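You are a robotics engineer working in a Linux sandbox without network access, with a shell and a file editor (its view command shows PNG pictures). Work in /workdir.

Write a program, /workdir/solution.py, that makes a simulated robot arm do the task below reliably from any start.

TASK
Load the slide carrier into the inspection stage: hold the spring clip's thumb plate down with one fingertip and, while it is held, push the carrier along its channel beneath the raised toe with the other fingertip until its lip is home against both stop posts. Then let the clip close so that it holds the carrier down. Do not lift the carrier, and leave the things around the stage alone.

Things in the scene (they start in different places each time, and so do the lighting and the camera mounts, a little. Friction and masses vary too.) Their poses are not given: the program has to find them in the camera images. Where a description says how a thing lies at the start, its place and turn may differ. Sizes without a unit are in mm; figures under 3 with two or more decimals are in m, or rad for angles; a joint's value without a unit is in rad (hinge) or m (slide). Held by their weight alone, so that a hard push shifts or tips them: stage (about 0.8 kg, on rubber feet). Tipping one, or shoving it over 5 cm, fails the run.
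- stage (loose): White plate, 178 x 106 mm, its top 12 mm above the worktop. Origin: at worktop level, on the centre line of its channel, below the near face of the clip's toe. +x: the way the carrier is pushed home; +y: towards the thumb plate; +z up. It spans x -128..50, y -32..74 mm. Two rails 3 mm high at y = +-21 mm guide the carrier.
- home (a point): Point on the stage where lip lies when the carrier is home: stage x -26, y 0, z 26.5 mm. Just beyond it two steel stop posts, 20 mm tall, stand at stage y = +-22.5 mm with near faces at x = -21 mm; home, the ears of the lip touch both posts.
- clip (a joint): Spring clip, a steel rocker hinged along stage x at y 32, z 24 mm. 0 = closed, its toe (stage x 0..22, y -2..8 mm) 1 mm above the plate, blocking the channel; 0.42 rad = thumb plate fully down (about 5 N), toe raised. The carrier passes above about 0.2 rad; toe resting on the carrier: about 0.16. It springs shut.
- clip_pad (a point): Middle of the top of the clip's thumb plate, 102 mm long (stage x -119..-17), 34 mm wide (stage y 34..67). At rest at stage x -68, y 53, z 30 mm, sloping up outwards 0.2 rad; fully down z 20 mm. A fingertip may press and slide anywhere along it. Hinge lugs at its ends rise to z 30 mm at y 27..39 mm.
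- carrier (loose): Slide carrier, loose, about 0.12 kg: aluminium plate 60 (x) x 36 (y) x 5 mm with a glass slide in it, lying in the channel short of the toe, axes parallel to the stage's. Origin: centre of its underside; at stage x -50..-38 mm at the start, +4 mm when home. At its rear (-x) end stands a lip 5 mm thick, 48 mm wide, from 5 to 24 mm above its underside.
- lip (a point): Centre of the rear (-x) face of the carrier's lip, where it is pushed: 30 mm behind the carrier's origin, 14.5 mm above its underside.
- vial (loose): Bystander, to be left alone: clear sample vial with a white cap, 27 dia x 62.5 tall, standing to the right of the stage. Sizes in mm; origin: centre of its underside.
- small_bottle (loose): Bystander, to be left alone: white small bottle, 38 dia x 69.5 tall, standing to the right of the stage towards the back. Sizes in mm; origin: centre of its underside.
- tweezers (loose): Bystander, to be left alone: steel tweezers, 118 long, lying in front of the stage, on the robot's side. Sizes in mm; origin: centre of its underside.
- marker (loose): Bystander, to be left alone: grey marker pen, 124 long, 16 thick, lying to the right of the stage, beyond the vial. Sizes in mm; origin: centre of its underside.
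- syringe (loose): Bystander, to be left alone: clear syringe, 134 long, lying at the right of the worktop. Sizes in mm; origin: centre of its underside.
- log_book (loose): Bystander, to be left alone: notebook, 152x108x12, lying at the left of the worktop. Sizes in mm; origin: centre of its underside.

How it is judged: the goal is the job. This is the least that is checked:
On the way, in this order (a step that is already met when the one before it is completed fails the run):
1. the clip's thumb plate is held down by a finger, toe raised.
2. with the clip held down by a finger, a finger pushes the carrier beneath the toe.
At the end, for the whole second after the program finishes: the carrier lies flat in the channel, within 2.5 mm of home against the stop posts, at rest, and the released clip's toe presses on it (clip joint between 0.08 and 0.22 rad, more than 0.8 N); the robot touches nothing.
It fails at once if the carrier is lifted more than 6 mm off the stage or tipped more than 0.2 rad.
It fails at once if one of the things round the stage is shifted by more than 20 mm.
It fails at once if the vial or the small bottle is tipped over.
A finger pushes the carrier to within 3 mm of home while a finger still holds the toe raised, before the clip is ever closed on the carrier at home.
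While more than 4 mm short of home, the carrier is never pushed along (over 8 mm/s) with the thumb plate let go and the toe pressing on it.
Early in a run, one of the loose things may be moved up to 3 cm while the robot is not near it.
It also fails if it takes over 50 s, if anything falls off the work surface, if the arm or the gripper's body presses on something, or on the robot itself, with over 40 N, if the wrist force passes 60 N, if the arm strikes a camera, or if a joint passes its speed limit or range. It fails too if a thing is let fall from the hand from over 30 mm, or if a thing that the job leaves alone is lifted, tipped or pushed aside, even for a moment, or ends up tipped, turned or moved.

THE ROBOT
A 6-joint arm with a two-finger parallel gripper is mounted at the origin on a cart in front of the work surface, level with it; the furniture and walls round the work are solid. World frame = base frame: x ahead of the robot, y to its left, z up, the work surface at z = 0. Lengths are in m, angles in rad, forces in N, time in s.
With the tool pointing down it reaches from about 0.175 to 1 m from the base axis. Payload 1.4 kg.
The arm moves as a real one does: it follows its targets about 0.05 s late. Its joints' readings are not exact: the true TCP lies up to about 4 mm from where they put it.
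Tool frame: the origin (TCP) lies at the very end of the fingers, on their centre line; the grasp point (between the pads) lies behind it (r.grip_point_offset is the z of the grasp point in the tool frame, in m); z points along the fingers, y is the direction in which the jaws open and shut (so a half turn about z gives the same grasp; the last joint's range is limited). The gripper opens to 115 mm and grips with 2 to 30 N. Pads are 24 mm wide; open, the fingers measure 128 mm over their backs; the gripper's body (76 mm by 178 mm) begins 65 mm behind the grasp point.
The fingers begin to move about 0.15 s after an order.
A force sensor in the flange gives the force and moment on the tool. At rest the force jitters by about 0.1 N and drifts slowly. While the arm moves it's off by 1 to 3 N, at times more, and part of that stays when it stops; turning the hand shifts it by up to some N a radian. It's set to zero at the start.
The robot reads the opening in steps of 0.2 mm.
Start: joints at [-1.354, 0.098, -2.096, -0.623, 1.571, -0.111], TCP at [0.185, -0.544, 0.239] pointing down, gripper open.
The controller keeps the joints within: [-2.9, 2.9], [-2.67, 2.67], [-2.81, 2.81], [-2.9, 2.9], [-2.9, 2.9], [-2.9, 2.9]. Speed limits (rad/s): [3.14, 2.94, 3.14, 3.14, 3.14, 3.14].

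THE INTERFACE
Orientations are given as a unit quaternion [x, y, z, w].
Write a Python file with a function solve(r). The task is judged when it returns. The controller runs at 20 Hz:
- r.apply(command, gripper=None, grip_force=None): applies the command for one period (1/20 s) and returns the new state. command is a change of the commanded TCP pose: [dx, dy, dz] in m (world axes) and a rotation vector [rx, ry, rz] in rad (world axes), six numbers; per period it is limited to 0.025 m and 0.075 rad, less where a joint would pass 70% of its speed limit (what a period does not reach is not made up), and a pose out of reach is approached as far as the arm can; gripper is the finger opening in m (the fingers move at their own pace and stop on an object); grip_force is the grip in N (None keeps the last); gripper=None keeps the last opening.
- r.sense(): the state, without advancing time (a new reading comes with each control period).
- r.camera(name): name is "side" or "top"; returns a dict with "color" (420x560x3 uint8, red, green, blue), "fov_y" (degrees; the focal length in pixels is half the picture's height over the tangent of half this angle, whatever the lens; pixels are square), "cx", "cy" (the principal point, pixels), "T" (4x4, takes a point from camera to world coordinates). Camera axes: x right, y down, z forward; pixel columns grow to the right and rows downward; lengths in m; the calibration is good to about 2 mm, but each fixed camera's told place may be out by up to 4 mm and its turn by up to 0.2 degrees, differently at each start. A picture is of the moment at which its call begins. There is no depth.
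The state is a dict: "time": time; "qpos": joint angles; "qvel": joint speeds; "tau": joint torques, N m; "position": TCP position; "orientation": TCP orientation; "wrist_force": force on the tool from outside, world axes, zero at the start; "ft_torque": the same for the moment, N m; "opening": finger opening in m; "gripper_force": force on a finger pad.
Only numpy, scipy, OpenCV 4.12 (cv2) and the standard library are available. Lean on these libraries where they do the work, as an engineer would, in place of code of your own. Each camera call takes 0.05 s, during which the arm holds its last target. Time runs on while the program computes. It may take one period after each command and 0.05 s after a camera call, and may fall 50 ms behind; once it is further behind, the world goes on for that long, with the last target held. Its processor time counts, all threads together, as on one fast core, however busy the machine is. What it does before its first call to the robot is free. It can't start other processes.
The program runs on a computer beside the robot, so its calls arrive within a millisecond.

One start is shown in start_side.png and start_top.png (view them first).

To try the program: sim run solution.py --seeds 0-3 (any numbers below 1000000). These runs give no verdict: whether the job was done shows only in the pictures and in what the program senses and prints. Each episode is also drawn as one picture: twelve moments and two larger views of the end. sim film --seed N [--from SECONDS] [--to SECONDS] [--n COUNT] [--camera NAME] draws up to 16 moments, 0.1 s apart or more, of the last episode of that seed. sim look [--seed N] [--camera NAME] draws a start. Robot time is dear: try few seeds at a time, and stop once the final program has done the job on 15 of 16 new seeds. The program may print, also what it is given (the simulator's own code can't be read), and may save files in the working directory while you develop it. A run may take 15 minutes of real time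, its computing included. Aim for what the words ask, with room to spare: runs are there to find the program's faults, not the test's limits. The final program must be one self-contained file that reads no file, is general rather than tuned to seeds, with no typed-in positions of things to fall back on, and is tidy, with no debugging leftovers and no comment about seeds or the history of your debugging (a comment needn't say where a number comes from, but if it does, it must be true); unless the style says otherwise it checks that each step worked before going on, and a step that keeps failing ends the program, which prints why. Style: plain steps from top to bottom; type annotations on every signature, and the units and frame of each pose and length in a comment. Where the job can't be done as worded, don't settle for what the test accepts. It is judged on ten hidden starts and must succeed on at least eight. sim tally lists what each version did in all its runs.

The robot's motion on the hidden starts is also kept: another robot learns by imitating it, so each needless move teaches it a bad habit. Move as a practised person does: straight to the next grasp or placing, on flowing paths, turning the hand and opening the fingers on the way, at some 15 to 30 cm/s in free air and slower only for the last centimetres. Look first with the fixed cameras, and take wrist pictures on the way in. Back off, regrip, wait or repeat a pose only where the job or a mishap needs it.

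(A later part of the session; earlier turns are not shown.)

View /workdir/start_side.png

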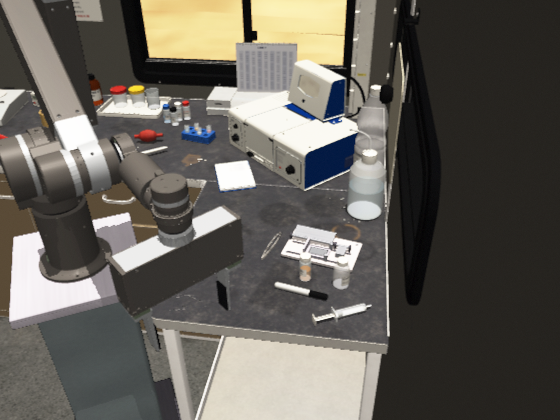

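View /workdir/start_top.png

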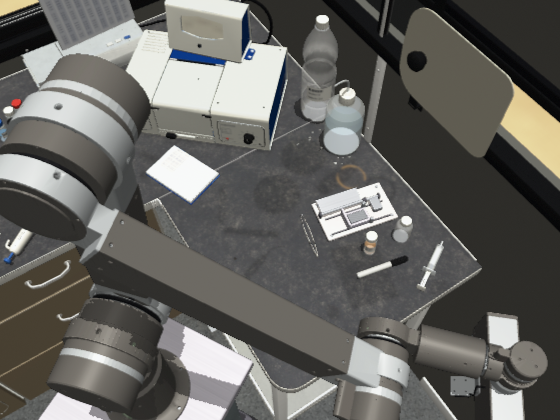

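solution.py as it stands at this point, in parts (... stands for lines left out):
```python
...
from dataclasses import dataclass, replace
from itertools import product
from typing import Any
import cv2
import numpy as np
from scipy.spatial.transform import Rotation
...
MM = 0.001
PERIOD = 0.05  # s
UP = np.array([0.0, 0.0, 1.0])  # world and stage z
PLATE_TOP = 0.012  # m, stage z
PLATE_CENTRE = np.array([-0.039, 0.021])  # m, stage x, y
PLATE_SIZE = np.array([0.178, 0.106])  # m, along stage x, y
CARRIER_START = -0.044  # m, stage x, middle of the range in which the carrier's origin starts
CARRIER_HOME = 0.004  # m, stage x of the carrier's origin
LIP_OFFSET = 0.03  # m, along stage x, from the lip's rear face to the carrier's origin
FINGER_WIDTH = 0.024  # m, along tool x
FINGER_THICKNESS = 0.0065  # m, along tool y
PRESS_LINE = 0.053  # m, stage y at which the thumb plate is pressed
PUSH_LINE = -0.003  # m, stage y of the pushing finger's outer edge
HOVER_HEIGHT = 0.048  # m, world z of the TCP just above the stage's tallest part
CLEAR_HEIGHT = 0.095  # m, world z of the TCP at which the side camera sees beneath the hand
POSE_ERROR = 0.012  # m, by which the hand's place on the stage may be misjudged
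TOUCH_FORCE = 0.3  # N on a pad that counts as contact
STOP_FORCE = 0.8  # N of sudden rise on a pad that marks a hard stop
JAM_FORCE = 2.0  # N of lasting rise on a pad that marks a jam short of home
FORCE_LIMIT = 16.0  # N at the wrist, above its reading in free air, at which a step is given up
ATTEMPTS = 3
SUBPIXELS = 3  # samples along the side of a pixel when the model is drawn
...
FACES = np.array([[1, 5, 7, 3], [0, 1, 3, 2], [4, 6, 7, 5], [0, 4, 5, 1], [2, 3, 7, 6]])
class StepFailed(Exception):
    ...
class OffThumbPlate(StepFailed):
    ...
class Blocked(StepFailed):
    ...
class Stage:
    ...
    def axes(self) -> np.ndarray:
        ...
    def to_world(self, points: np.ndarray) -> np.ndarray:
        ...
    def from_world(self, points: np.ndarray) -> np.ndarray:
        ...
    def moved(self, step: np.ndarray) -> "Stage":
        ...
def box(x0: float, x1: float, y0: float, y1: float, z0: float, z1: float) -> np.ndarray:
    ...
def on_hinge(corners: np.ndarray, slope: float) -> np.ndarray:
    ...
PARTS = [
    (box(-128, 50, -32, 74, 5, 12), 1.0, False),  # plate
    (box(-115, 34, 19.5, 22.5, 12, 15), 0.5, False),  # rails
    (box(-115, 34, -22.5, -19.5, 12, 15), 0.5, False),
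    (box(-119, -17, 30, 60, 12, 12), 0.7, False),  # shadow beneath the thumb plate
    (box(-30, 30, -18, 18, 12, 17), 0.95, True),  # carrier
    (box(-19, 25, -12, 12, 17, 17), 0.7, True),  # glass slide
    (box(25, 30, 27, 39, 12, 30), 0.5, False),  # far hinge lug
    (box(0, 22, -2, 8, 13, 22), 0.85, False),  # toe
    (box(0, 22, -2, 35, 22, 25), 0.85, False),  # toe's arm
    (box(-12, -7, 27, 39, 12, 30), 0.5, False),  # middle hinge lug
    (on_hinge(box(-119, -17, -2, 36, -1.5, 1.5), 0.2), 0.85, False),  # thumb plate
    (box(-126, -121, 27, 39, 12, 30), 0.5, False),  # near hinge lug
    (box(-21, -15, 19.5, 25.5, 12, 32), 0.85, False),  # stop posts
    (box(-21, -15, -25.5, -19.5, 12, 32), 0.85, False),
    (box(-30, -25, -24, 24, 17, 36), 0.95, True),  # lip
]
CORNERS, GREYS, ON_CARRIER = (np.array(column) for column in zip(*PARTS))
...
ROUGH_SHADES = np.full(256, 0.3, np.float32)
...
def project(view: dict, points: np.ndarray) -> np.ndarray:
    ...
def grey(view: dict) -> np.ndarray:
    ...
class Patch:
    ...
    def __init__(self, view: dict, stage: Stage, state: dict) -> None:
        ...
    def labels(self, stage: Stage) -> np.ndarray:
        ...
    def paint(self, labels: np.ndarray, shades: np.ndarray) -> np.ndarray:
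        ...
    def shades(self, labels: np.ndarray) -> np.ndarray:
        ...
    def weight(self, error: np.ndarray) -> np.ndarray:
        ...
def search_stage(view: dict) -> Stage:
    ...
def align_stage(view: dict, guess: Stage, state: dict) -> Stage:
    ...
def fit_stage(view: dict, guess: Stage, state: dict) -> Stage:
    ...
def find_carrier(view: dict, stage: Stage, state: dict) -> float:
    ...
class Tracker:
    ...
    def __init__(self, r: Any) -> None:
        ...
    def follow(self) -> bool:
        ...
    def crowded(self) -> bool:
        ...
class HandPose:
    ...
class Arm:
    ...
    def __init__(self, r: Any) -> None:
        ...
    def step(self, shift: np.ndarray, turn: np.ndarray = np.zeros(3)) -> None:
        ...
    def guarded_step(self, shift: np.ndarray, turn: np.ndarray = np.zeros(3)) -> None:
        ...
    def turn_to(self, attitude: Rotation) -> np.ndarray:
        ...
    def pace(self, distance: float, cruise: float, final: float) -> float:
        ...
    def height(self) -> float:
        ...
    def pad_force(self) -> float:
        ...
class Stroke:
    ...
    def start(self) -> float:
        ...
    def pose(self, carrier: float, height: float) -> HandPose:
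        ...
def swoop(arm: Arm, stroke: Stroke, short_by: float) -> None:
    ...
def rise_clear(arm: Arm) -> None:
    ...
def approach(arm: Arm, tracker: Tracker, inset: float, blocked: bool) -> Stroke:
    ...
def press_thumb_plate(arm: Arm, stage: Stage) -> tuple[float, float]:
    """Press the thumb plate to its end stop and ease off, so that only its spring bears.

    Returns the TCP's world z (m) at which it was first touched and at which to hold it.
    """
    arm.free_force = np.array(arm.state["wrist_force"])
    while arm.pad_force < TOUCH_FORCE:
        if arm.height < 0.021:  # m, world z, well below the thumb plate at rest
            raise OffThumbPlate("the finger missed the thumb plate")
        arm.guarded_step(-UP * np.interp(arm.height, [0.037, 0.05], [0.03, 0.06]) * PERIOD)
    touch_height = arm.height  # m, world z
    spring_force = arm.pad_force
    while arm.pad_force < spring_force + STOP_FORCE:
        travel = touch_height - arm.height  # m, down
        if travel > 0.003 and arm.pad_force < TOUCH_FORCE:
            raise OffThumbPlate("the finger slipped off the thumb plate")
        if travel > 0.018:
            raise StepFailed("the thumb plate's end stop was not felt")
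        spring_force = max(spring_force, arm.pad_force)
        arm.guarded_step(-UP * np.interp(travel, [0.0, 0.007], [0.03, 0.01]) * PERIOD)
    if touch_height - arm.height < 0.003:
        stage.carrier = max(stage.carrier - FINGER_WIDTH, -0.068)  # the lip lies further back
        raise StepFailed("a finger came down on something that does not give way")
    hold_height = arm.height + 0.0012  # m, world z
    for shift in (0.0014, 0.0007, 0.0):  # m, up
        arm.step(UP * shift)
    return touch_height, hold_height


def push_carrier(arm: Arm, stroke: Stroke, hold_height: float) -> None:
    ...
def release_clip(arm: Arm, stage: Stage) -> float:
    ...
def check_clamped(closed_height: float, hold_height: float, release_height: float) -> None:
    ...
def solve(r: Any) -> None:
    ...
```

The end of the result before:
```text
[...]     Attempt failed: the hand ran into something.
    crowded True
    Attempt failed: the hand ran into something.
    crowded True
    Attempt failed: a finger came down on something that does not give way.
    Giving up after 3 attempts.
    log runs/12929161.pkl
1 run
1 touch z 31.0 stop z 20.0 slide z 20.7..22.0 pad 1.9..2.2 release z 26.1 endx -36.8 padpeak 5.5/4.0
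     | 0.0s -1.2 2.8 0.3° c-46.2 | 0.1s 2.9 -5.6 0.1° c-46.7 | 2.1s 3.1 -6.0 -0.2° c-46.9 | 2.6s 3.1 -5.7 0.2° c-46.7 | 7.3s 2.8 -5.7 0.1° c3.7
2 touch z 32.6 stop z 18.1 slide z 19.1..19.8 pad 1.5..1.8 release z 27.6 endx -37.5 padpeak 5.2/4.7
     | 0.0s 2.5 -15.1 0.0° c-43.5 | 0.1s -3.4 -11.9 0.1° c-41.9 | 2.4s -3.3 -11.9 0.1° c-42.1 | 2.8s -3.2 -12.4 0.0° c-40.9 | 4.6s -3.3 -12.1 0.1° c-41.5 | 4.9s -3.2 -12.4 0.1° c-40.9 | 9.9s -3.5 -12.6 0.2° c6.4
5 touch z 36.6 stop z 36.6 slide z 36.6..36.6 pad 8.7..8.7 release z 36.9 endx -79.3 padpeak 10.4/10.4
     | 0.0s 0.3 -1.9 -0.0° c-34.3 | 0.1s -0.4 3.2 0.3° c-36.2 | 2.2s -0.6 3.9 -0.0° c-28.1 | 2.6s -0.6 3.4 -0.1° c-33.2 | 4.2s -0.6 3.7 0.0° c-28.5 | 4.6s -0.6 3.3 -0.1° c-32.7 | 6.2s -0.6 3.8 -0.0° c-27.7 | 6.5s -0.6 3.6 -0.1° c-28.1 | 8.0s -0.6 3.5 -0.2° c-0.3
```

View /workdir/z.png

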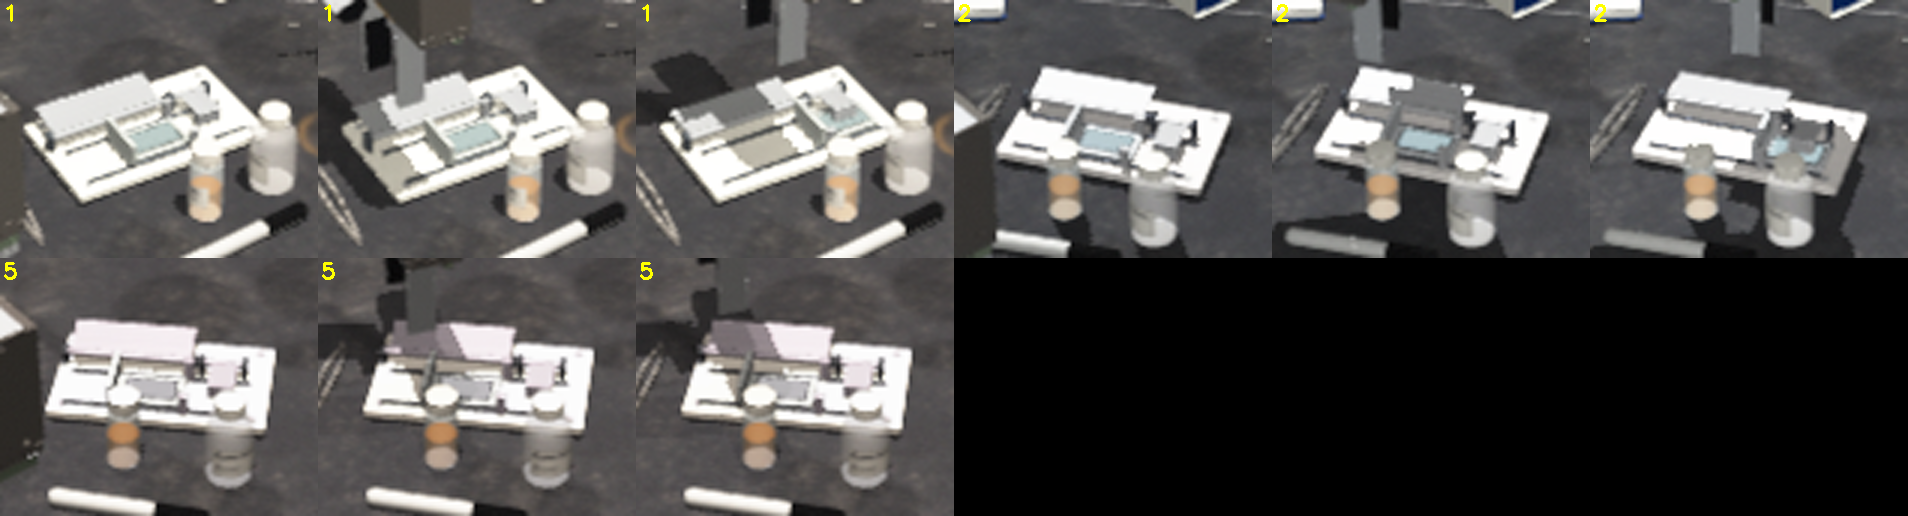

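```bash
cd /workdir; sed -i 's/^    spring_force = arm.pad_force$/    spring_force = min(arm.pad_force, 2.0)  # N; a harder first touch is not the spring/' solution.py
cat solution.py wrap.py - > dev.py <<'E'
_i=Tracker.__init__
def _j(s,r):
    _i(s,r);s.stage.carrier+=.02
Tracker.__init__=_j
E
sim run dev.py --seeds 5 | grep -v drawn; awk 'length>101' solution.py; sed -n '1,65p;235,$p' solution.py
```

```text
seed 5: ran (10.76 s, 0.26 s of it while the program computed)
  peaks (forces smoothed over 0.04 s; joint_speed as a share of its limit): {'wrist_N': 17.15, 'joint_speed': 0.23}
  printed:
    crowded False
    Attempt failed: a finger came down on something that does not give way.
    crowded False
    Stop posts felt +2.1 mm from where expected.
    Clip closed on the carrier: its thumb plate rests 4.8 mm lower than before.
    log runs/12929161.pkl
1 run
"""Load the slide carrier into the inspection stage.

One fingertip holds the clip's thumb plate down and slides along it while the other pushes
the carrier home. The cameras find the stage; touch finds the clip's end stop and the posts.

Frames: "world" is the robot's base frame. "stage" has x along the channel, y towards the
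thumb plate and z up from the worktop. "tool" has its origin at the TCP, z along the fingers.
Units are m, rad, N and s unless a comment says otherwise.
"""
from dataclasses import dataclass, replace
from itertools import product
from typing import Any

import cv2
import numpy as np
from scipy.spatial.transform import Rotation

cv2.setNumThreads(1)

MM = 0.001
PERIOD = 0.05  # s
UP = np.array([0.0, 0.0, 1.0])  # world and stage z

PLATE_TOP = 0.012  # m, stage z
PLATE_CENTRE = np.array([-0.039, 0.021])  # m, stage x, y
PLATE_SIZE = np.array([0.178, 0.106])  # m, along stage x, y
CARRIER_START = -0.044  # m, stage x, middle of the range in which the carrier's origin starts
CARRIER_HOME = 0.004  # m, stage x of the carrier's origin
LIP_OFFSET = 0.03  # m, along stage x, from the lip's rear face to the carrier's origin

FINGER_WIDTH = 0.024  # m, along tool x
FINGER_THICKNESS = 0.0065  # m, along tool y
PRESS_LINE = 0.053  # m, stage y at which the thumb plate is pressed
PUSH_LINE = -0.003  # m, stage y of the pushing finger's outer edge
HOVER_HEIGHT = 0.048  # m, world z of the TCP just above the stage's tallest part
CLEAR_HEIGHT = 0.095  # m, world z of the TCP at which the side camera sees beneath the hand
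POSE_ERROR = 0.012  # m, by which the hand's place on the stage may be misjudged

TOUCH_FORCE = 0.3  # N on a pad that counts as contact
STOP_FORCE = 0.8  # N of sudden rise on a pad that marks a hard stop
JAM_FORCE = 2.0  # N of lasting rise on a pad that marks a jam short of home
FORCE_LIMIT = 16.0  # N at the wrist, above its reading in free air, at which a step is given up
ATTEMPTS = 3

SUBPIXELS = 3  # samples along the side of a pixel when the model is drawn
# The corners of a box's top and four sides, counter-clockwise as seen from outside.
FACES = np.array([[1, 5, 7, 3], [0, 1, 3, 2], [4, 6, 7, 5], [0, 4, 5, 1], [2, 3, 7, 6]])


class StepFailed(Exception):
    """A step did not work; the message says why."""


class OffThumbPlate(StepFailed):
    """The pressing finger missed the thumb plate or slipped off it."""


class Blocked(StepFailed):
    """The hand met resistance where there should be none."""


@dataclass
class Stage:
    """Where the stage lies, and the carrier on it."""

        labels = patch.labels(replace(guess, yaw=guess.yaw + turn))
        template[patch.usable] = patch.paint(labels, ROUGH_SHADES)
        scores = cv2.matchTemplate(around, template, cv2.TM_CCOEFF_NORMED,
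                                   mask=patch.usable.astype(np.uint8))
        _, score, _, place = cv2.minMaxLoc(scores)
        shift = np.linalg.solve(scale, np.subtract(place, reach))  # m, world x, y
        matches.append((score, guess.moved(np.array([*shift, turn, 0.0]))))
    score, stage = max(matches, key=lambda match: match[0])
    if score < 0.45:
        raise StepFailed("nothing in the picture looks like the stage")
    return stage


def fit_stage(view: dict, guess: Stage, state: dict) -> Stage:
    """The stage and carrier that explain the picture best, to a fraction of a pixel."""
    stage = align_stage(view, guess, state)
    patch = Patch(view, stage, state)
    probes = np.diag([0.0015, 0.0015, 0.02, 0.002])  # steps for Stage.moved: m, m, rad, m
    for _ in range(8):
        labels = patch.labels(stage)
        shades = patch.shades(labels)
        error = patch.seen - patch.paint(labels, shades)
        slopes = np.column_stack([patch.paint(patch.labels(stage.moved(probe)), shades)
                                  - patch.paint(patch.labels(stage.moved(-probe)), shades)
                                  for probe in probes]) / 2
        root = np.sqrt(patch.weight(error))
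        step = np.linalg.lstsq(slopes * root[:, None], error * root, rcond=None)[0]
        stage = stage.moved(step @ probes)
        if np.abs(step).max() < 0.08:
            break
    return stage


def find_carrier(view: dict, stage: Stage, state: dict) -> float:
    """The stage x (m) of the carrier's origin, searched along the channel short of the toe."""
    patch = Patch(view, stage, state)
    places = np.arange(-0.062, -0.029, 0.002)  # m, stage x
    drawings = [patch.paint(patch.labels(replace(stage, carrier=x)), ROUGH_SHADES) for x in places]
    return float(places[np.argmax(np.corrcoef(patch.seen, drawings)[0, 1:])])


class Tracker:
    """Finds the stage with both cameras, then follows it from the side, past the arm."""

    def __init__(self, r: Any) -> None:
        self.r = r
        state, top, side = r.sense(), r.camera("top"), r.camera("side")
        from_top = fit_stage(top, search_stage(top), state)
        from_top.carrier = find_carrier(top, from_top, state)
        try:
            self.from_side = fit_stage(side, from_top, state)
        except StepFailed:  # the parked hand can stand in the side camera's way
            self.from_side = from_top
        if np.linalg.norm(self.from_side.xy - from_top.xy) > 0.022:  # m, beyond calibration error
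            self.from_side = from_top
        self.stage = replace(from_top, xy=0.6 * from_top.xy + 0.4 * self.from_side.xy)
        self.first_views = [(top, from_top), (side, self.from_side)]

    def follow(self) -> bool:
        """Look again and update the pose. True if the stage has been moved."""
        state, guess = self.r.sense(), replace(self.from_side, carrier=self.stage.carrier)
        seen = fit_stage(self.r.camera("side"), guess, state)
        shift, turn = seen.xy - self.from_side.xy, seen.yaw - self.from_side.yaw  # m, rad, world
        if np.linalg.norm(shift) < 0.0045 and abs(turn) < 0.04:
            return False
        self.stage = replace(self.stage, xy=self.stage.xy + shift, yaw=seen.yaw)
        self.from_side = seen
        return True

    def crowded(self) -> bool:
        """Whether something stands beyond the thumb plate, where the hand's body would pass."""
        x, y = np.meshgrid(np.arange(-0.1, 0.03, 0.002), np.arange(0.07, 0.146, 0.002))  # m, stage
        points = self.stage.to_world(np.dstack([x, y, np.full_like(x, PLATE_TOP)]))  # m, world
        for view, stage in self.first_views:
            pixels = project(view, points).astype(np.float32)
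            plan = cv2.remap(view["color"], pixels, None, cv2.INTER_LINEAR).astype(np.float32)
            off_stage = stage.from_world(points)[..., 1] > 0.105  # m, past the thumb plate's image
            if not off_stage.any():
                continue
            relative = plan / (np.median(plan[off_stage], axis=0) + 1)  # to the bare worktop
            odd = off_stage & ((relative.mean(axis=2) > 1.4) | (np.ptp(relative, axis=2) > 0.6))
            if cv2.erode(odd.astype(np.uint8), np.ones((4, 4), np.uint8), borderValue=0).any():
                return True
        return False


# ---------------------------------------------------------------- moving

@dataclass
class HandPose:
    """A pose of the hand with the opening of its fingers."""

    position: np.ndarray  # m, world, of the TCP
    attitude: Rotation  # tool to world
    opening: float  # m


class Arm:
    """Sends the commands, and keeps the commanded pose and the latest state."""

    def __init__(self, r: Any) -> None:
        self.r = r
        self.state = r.sense()
        self.target = np.array(self.state["position"])  # m, world
        self.attitude = Rotation.from_quat(self.state["orientation"])  # tool to world
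        self.opening = self.state["opening"]  # m
        self.speed = 0.0  # m/s
        self.free_force = np.zeros(3)  # N, world, what the wrist reads in free air

    def step(self, shift: np.ndarray, turn: np.ndarray = np.zeros(3)) -> None:
        """Shift (m) and turn (rotation vector, rad) the TCP in world axes, for one period."""
        self.target = self.target + shift
        self.attitude = Rotation.from_rotvec(turn) * self.attitude
        self.speed = float(np.linalg.norm(shift)) / PERIOD
        self.state = self.r.apply(np.append(shift, turn), gripper=self.opening, grip_force=30.0)

    def guarded_step(self, shift: np.ndarray, turn: np.ndarray = np.zeros(3)) -> None:
        """The same as step (m and rad, world), unless the wrist feels too much force."""
        if np.linalg.norm(self.state["wrist_force"] - self.free_force) > FORCE_LIMIT:
            raise Blocked("the hand ran into something")
        self.step(shift, turn)

    def turn_to(self, attitude: Rotation) -> np.ndarray:
        """The rotation vector (rad, world) from the commanded attitude to this one."""
        return (attitude * self.attitude.inv()).as_rotvec()

    def pace(self, distance: float, cruise: float, final: float) -> float:
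        """The next speed (m/s): up to cruise, and down to final within distance (m)."""
        return min(self.speed + 0.035, cruise, np.sqrt(final ** 2 + 0.8 * max(distance, 0.0)))

    @property
    def height(self) -> float:
        """The TCP's measured world z, m."""
        return float(self.state["position"][2])

    @property
    def pad_force(self) -> float:
        """The measured force on a finger pad, N."""
        return float(self.state["gripper_force"])


@dataclass
class Stroke:
    """How the upright hand lies on the stage as it pushes.

    Usually both fingers slide side by side. If it is crowded, the pressing finger stays at the
    thumb plate's rear while the hand swivels and opens, which swings the hand's body clear.
    """

    stage: Stage
    crowded: bool
    inset: float  # m, along stage -y, of the pressing finger from PRESS_LINE

    @property
    def start(self) -> float:
        """Where the stroke begins, short of the lip, as stage x (m) of the carrier's origin."""
        return self.stage.carrier - POSE_ERROR

    def pose(self, carrier: float, height: float) -> HandPose:
        """The hand at this height (m, world z) that touches a carrier at this stage x (m)."""
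        push = np.array([carrier - LIP_OFFSET, PUSH_LINE])  # m, stage, one finger's front corner
        press = np.array([push[0] - FINGER_WIDTH, PRESS_LINE - self.inset])  # the other's rear one
        if self.crowded:
            rear = np.interp(carrier, [-0.05, CARRIER_HOME], [-0.124, -0.111])  # m, stage x
            press = np.array([min(press[0], rear), press[1] - 0.002])
        along, across = np.abs(push - press)  # m, stage x, y
        span = np.sqrt(along ** 2 + across ** 2 - FINGER_WIDTH ** 2)  # m, along tool y
        swivel = np.arctan2(along, across) - np.arctan2(FINGER_WIDTH, span)  # rad, about stage z
        jaw_axis = np.array([-np.sin(swivel), np.cos(swivel)])  # stage
        middle = (push + press + jaw_axis * FINGER_THICKNESS) / 2  # m, stage
        return HandPose(self.stage.to_world(np.append(middle, height)),
                        Rotation.from_euler("xz", [np.pi, self.stage.yaw + swivel]),
                        span - FINGER_THICKNESS)


def swoop(arm: Arm, stroke: Stroke, short_by: float) -> None:
    """Arc down to within short_by (m) of the place above the stroke's start, shaping the hand."""
    goal = stroke.pose(stroke.start, HOVER_HEIGHT)
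    arm.opening = goal.opening
    while (distance := np.linalg.norm(goal.position - arm.target)) > short_by:
        stride = min(arm.pace(distance - 0.004, 0.28, 0.06) * PERIOD, distance)  # m
        heading = (goal.position - arm.target) * [1.0, 1.0, 0.42]  # stays high over the bottles
        turn = arm.turn_to(goal.attitude) * min(1.0, 1.5 * stride / distance)
        arm.step(heading * stride / np.linalg.norm(heading), np.clip(turn, -0.05, 0.05))


def rise_clear(arm: Arm) -> None:
    """Lift the hand straight up off the stage."""
    while (distance := CLEAR_HEIGHT - arm.target[2]) > 0:
        arm.step(UP * arm.pace(distance - 0.004, 0.2, 0.03) * PERIOD)


# ---------------------------------------------------------------- the steps of the job

def approach(arm: Arm, tracker: Tracker, inset: float, blocked: bool) -> Stroke:
    """Bring the fingers over the stage, looking on the way in whether it has been moved.

    Returns the stroke to make, with this inset (m, along stage -y). A hand that was blocked
    before takes it to be crowded.
    """
    stroke = Stroke(tracker.stage, blocked or tracker.crowded(), inset)
    for look in range(7):
        swoop(arm, stroke, short_by=0.09 if look == 0 else 0.02)
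        if tracker.follow():
            stroke = Stroke(tracker.stage, blocked or tracker.crowded(), inset)
        elif look > 0:
            swoop(arm, stroke, short_by=0.002)
            return stroke
    raise StepFailed("the stage does not stay in one place")


def press_thumb_plate(arm: Arm, stage: Stage) -> tuple[float, float]:
    """Press the thumb plate to its end stop and ease off, so that only its spring bears.

    Returns the TCP's world z (m) at which it was first touched and at which to hold it.
    """
    arm.free_force = np.array(arm.state["wrist_force"])
    while arm.pad_force < TOUCH_FORCE:
        if arm.height < 0.021:  # m, world z, well below the thumb plate at rest
            raise OffThumbPlate("the finger missed the thumb plate")
        arm.guarded_step(-UP * np.interp(arm.height, [0.037, 0.05], [0.03, 0.06]) * PERIOD)
    touch_height = arm.height  # m, world z
    spring_force = min(arm.pad_force, 2.0)  # N; a harder first touch is not the spring
    while arm.pad_force < spring_force + STOP_FORCE:
        travel = touch_height - arm.height  # m, down
        if travel > 0.003 and arm.pad_force < TOUCH_FORCE:
            raise OffThumbPlate("the finger slipped off the thumb plate")
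        if travel > 0.018:
            raise StepFailed("the thumb plate's end stop was not felt")
        spring_force = max(spring_force, arm.pad_force)
        arm.guarded_step(-UP * np.interp(travel, [0.0, 0.007], [0.03, 0.01]) * PERIOD)
    if touch_height - arm.height < 0.003:
        stage.carrier = max(stage.carrier - FINGER_WIDTH, -0.068)  # the lip lies further back
        raise StepFailed("a finger came down on something that does not give way")
    hold_height = arm.height + 0.0012  # m, world z
    for shift in (0.0014, 0.0007, 0.0):  # m, up
        arm.step(UP * shift)
    return touch_height, hold_height


def push_carrier(arm: Arm, stroke: Stroke, hold_height: float) -> None:
    """Push the carrier until the posts are felt, with the TCP at hold_height (m, world z)."""
    carrier = stroke.start  # m, stage x
    speed, cruise = 0.0, 0.035 if stroke.crowded else 0.055  # m/s
    forces = [arm.pad_force]
    while carrier < CARRIER_HOME + POSE_ERROR:
        limit = np.interp(CARRIER_HOME - carrier, [0.006, 0.02], [0.012, cruise])  # m/s
        speed = min(speed + 0.008, limit)
        carrier += speed * PERIOD
        pose = stroke.pose(carrier, arm.target[2] + 0.25 * (hold_height - arm.height))
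        arm.opening = pose.opening
        arm.guarded_step(pose.position - arm.target, arm.turn_to(pose.attitude))
        stroke.stage.carrier = float(np.clip(carrier, stroke.stage.carrier, CARRIER_HOME))
        forces.append(arm.pad_force)
        if max(forces[-2:]) < TOUCH_FORCE:
            raise OffThumbPlate("the finger slipped off the thumb plate")
        rises = np.array(forces[-2:]) - np.median(forces)  # N; meeting the lip is one brief knock
        if carrier > CARRIER_HOME - POSE_ERROR and rises[-1] > STOP_FORCE:
            print(f"Stop posts felt {(carrier - CARRIER_HOME) / MM:+.1f} mm from where expected.")
            return
        if rises.min() > JAM_FORCE:
            raise Blocked(f"the push stuck {(CARRIER_HOME - carrier) / MM:.0f} mm short of home")
        if rises.min() > STOP_FORCE / 2:  # the thumb plate is rubbing on its end stop
            hold_height += 0.0001
    raise StepFailed("the stop posts were not felt")


def release_clip(arm: Arm, stage: Stage) -> float:
    """Unload the lip, then let the clip close gently.

    Returns the TCP's world z (m) at which the thumb plate was last felt.
    """
    arm.opening = arm.state["opening"]
    for shift in (0.0018, 0.0012, 0.0008):  # m, along stage -x
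        arm.step(-stage.axes[:, 0] * shift)
    last_felt = arm.height  # m, world z
    while arm.pad_force > TOUCH_FORCE and arm.target[2] < HOVER_HEIGHT:
        last_felt = arm.height
        arm.step(UP * 0.03 * PERIOD)
    return last_felt


def check_clamped(closed_height: float, hold_height: float, release_height: float) -> None:
    """With the toe on the carrier the thumb plate rises only part way back (all m, world z)."""
    if release_height < hold_height + 0.001:
        raise StepFailed("the clip did not spring shut")
    if release_height > closed_height - 0.0015:
        raise StepFailed("the clip closed fully, so the carrier is not beneath its toe")
    print(f"Clip closed on the carrier: its thumb plate rests "
          f"{(closed_height - release_height) / MM:.1f} mm lower than before.")


def solve(r: Any) -> None:
    """Find the stage, then press, push, release and check, trying again after a mishap."""
    arm = Arm(r)
    try:
        tracker = Tracker(r)
    except StepFailed as failure:
        print(f"Giving up: {failure}.")
        return
    inset = 0.0  # m, along stage -y, away from the thumb plate's free edge
    closed_height = 0.0  # m, world z of the TCP on the thumb plate of the empty, closed clip
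    blocked = False
    for _ in range(ATTEMPTS):
        try:
            stroke = approach(arm, tracker, inset, blocked)
            touch_height, hold_height = press_thumb_plate(arm, stroke.stage)
            closed_height = max(closed_height, touch_height)
            push_carrier(arm, stroke, hold_height)
            release_height = release_clip(arm, stroke.stage)
            check_clamped(closed_height, hold_height, release_height)
            rise_clear(arm)
            return
        except StepFailed as failure:
            print(f"Attempt failed: {failure}.")
            if isinstance(failure, OffThumbPlate):
                inset += 0.01
            blocked = blocked or isinstance(failure, Blocked)
            if arm.pad_force > TOUCH_FORCE:
                release_clip(arm, tracker.stage)
            rise_clear(arm)
    print(f"Giving up after {ATTEMPTS} attempts.")
```

```bash
cd /workdir; sed -i 's/of the TCP at which the side camera sees beneath the hand/of the TCP, clear of the stage and the bottles/' solution.py; sim run solution.py --seeds 1000-1007 | tee f1.txt
```

```text
seed 1000: ran (8.76 s, 0.11 s of it while the program computed)
  peaks (forces smoothed over 0.04 s; joint_speed as a share of its limit): {'wrist_N': 9.91, 'joint_speed': 0.23}
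  printed:
    Stop posts felt +0.2 mm from where expected.
    Clip closed on the carrier: its thumb plate rests 4.8 mm lower than before.
seed 1001: ran (8.14 s, 0.09 s of it while the program computed)
  peaks (forces smoothed over 0.04 s; joint_speed as a share of its limit): {'wrist_N': 11.65, 'joint_speed': 0.21}
  printed:
    Stop posts felt -0.6 mm from where expected.
    Clip closed on the carrier: its thumb plate rests 4.0 mm lower than before.
seed 1002: ran (8.8 s, 0.1 s of it while the program computed)
  peaks (forces smoothed over 0.04 s; joint_speed as a share of its limit): {'wrist_N': 10.85, 'joint_speed': 0.22}
  printed:
    Stop posts felt -1.3 mm from where expected.
    Clip closed on the carrier: its thumb plate rests 4.6 mm lower than before.
seed 1003: ran (8.77 s, 0.12 s of it while the program computed)
  peaks (forces smoothed over 0.04 s; joint_speed as a share of its limit): {'wrist_N': 13.88, 'joint_speed': 0.2}
  printed:
    Stop posts felt +2.3 mm from where expected.
    Clip closed on the carrier: its thumb plate rests 3.6 mm lower than before.
seed 1004: ran (7.81 s, 0.11 s of it while the program computed)
  peaks (forces smoothed over 0.04 s; joint_speed as a share of its limit): {'wrist_N': 13.13, 'joint_speed': 0.27}
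  printed:
    Stop posts felt +1.3 mm from where expected.
    Clip closed on the carrier: its thumb plate rests 4.2 mm lower than before.
seed 1005: ran (8.54 s, 0.09 s of it while the program computed)
  peaks (forces smoothed over 0.04 s; joint_speed as a share of its limit): {'wrist_N': 10.52, 'joint_speed': 0.19}
  printed:
    Stop posts felt +1.1 mm from where expected.
    Clip closed on the carrier: its thumb plate rests 5.0 mm lower than before.
seed 1006: ran (8.67 s, 0.07 s of it while the program computed)
  peaks (forces smoothed over 0.04 s; joint_speed as a share of its limit): {'wrist_N': 10.67, 'joint_speed': 0.21}
  printed:
    Stop posts felt +2.9 mm from where expected.
    Clip closed on the carrier: its thumb plate rests 5.0 mm lower than before.
seed 1007: ran (9.5 s, 0.1 s of it while the program computed)
  peaks (forces smoothed over 0.04 s; joint_speed as a share of its limit): {'wrist_N': 11.51, 'joint_speed': 0.21}
  printed:
    Stop posts felt +3.6 mm from where expected.
    Clip closed on the carrier: its thumb plate rests 4.3 mm lower than before.
seed 1000 drawn, picture: /workdir/pics/film_34_1000.png
seed 1001 drawn, picture: /workdir/pics/film_34_1001.png
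seed 1002 drawn, picture: /workdir/pics/film_34_1002.png
seed 1003 drawn, picture: /workdir/pics/film_34_1003.png
seed 1004 drawn, picture: /workdir/pics/film_34_1004.png
seed 1005 drawn, picture: /workdir/pics/film_34_1005.png
seed 1006 drawn, picture: /workdir/pics/film_34_1006.png
seed 1007 drawn, picture: /workdir/pics/film_34_1007.png
8 run
```

```bash
cd /workdir; sim run solution.py --seeds 1008-1015 | tee f2.txt | grep -v drawn; sim tally; python3 - <<'E'
import cv2,re,numpy as np
ims=[]
for s,f in re.findall(r'seed (\d+) drawn, picture: (\S+)',open('f1.txt').read()+open('f2.txt').read()):
    a=cv2.resize(cv2.imread(f)[850:990,845:1025],None,fx=2.7,fy=2.7,interpolation=cv2.INTER_CUBIC);a=cv2.convertScaleAbs(a,alpha=1.4);cv2.putText(a,s,(3,22),0,.8,(0,255,255),2);ims.append(a)
cv2.imwrite('z.png',np.vstack([np.hstack(ims[i:i+4]) for i in range(0,16,4)]))
E
```

View /workdir/z.png

```text
seed 1008: ran (9.26 s, 0.11 s of it while the program computed)
  peaks (forces smoothed over 0.04 s; joint_speed as a share of its limit): {'wrist_N': 12.58, 'joint_speed': 0.2}
  printed:
    Stop posts felt +2.7 mm from where expected.
    Clip closed on the carrier: its thumb plate rests 5.9 mm lower than before.
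seed 1009: ran (9.51 s, 0.11 s of it while the program computed)
  peaks (forces smoothed over 0.04 s; joint_speed as a share of its limit): {'wrist_N': 9.42, 'joint_speed': 0.21}
  printed:
    Stop posts felt +0.7 mm from where expected.
    Clip closed on the carrier: its thumb plate rests 5.6 mm lower than before.
seed 1010: ran (8.52 s, 0.12 s of it while the program computed)
  peaks (forces smoothed over 0.04 s; joint_speed as a share of its limit): {'wrist_N': 13.2, 'joint_speed': 0.21}
  printed:
    Stop posts felt +3.9 mm from where expected.
    Clip closed on the carrier: its thumb plate rests 5.0 mm lower than before.
seed 1011: ran (8.69 s, 0.09 s of it while the program computed)
  peaks (forces smoothed over 0.04 s; joint_speed as a share of its limit): {'wrist_N': 11.19, 'joint_speed': 0.21}
  printed:
    Stop posts felt -3.0 mm from where expected.
    Clip closed on the carrier: its thumb plate rests 5.2 mm lower than before.
seed 1012: ran (8.23 s, 0.08 s of it while the program computed)
  peaks (forces smoothed over 0.04 s; joint_speed as a share of its limit): {'wrist_N': 10.53, 'joint_speed': 0.18}
  printed:
    Stop posts felt -4.6 mm from where expected.
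    Clip closed on the carrier: its thumb plate rests 4.5 mm lower than before.
seed 1013: ran (8.36 s, 0.11 s of it while the program computed)
  peaks (forces smoothed over 0.04 s; joint_speed as a share of its limit): {'wrist_N': 13.89, 'joint_speed': 0.24}
  printed:
    Stop posts felt +3.5 mm from where expected.
    Clip closed on the carrier: its thumb plate rests 3.8 mm lower than before.
seed 1014: ran (8.43 s, 0.08 s of it while the program computed)
  peaks (forces smoothed over 0.04 s; joint_speed as a share of its limit): {'wrist_N': 13.34, 'joint_speed': 0.22}
  printed:
    Stop posts felt +2.0 mm from where expected.
    Clip closed on the carrier: its thumb plate rests 3.3 mm lower than before.
seed 1015: ran (9.24 s, 0.09 s of it while the program computed)
  peaks (forces smoothed over 0.04 s; joint_speed as a share of its limit): {'wrist_N': 12.35, 'joint_speed': 0.19}
  printed:
    Stop posts felt +6.7 mm from where expected.
    Clip closed on the carrier: its thumb plate rests 3.7 mm lower than before.
8 run
version 1, grab.py: 1 runs, on seeds 0; peak wrist force 0 N, highest fall 0 mm, largest shift of a thing to be left alone 0 mm
version 2, grab.py: 5 runs, on seeds 1-5; peak wrist force 0 N, highest fall 0 mm, largest shift of a thing to be left alone 0 mm
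version 3, dev.py: 1 runs, on seeds 0; peak wrist force 20 N, highest fall 0 mm, largest shift of a thing to be left alone 0 mm
version 4, dev.py: 4 runs, on seeds 1-4; peak wrist force 17 N, highest fall 0 mm, largest shift of a thing to be left alone 0 mm
version 5, dev.py: 6 runs, on seeds 3,7,18,20,45,52; peak wrist force 47 N, highest fall 0 mm, largest shift of a thing to be left alone 0 mm
version 6, dev.py: 5 runs, on seeds 3,20,52,54,105; peak wrist force 13 N, highest fall 0 mm, largest shift of a thing to be left alone 0 mm
version 7, dev.py: 1 runs, on seeds 1; peak wrist force 11 N, highest fall 0 mm, largest shift of a thing to be left alone 0 mm
version 8, dev.py: 1 runs, on seeds 2; peak wrist force 13 N, highest fall 0 mm, largest shift of a thing to be left alone 0 mm
version 9, dev.py: 1 runs, on seeds 5; peak wrist force 19 N, highest fall 1 mm, largest shift of a thing to be left alone 0 mm
version 10, dev.py: 1 runs, on seeds 5; peak wrist force 17 N, highest fall 1 mm, largest shift of a thing to be left alone 0 mm
version 11, solution.py as it stands: 16 runs, on seeds 1000-1015; peak wrist force 14 N, highest fall 0 mm, largest shift of a thing to be left alone 0 mm
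```

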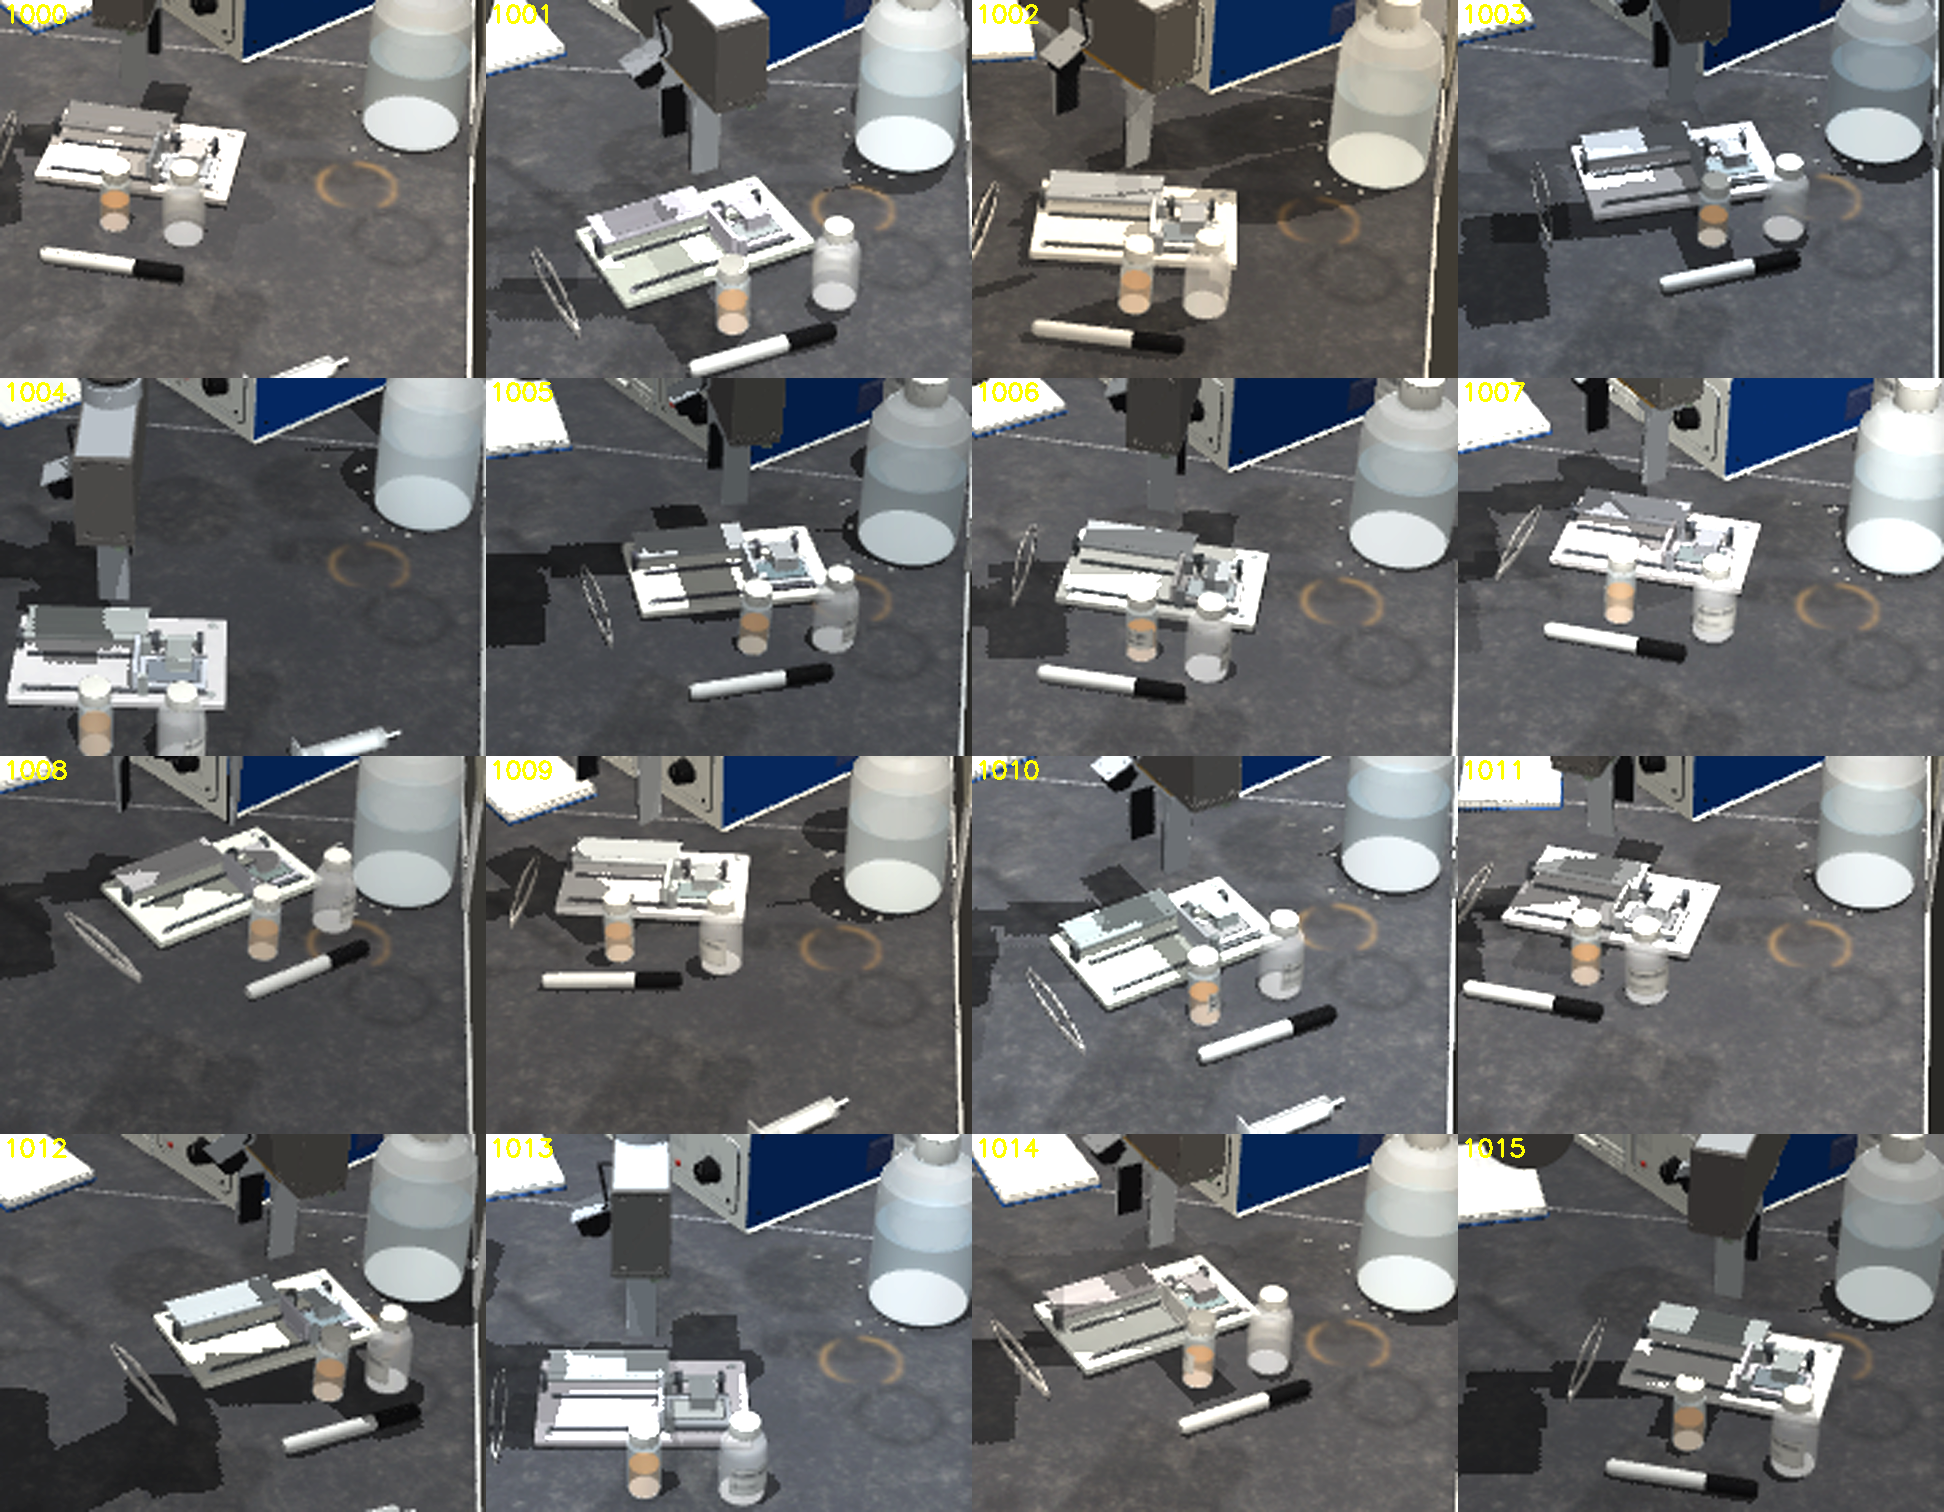

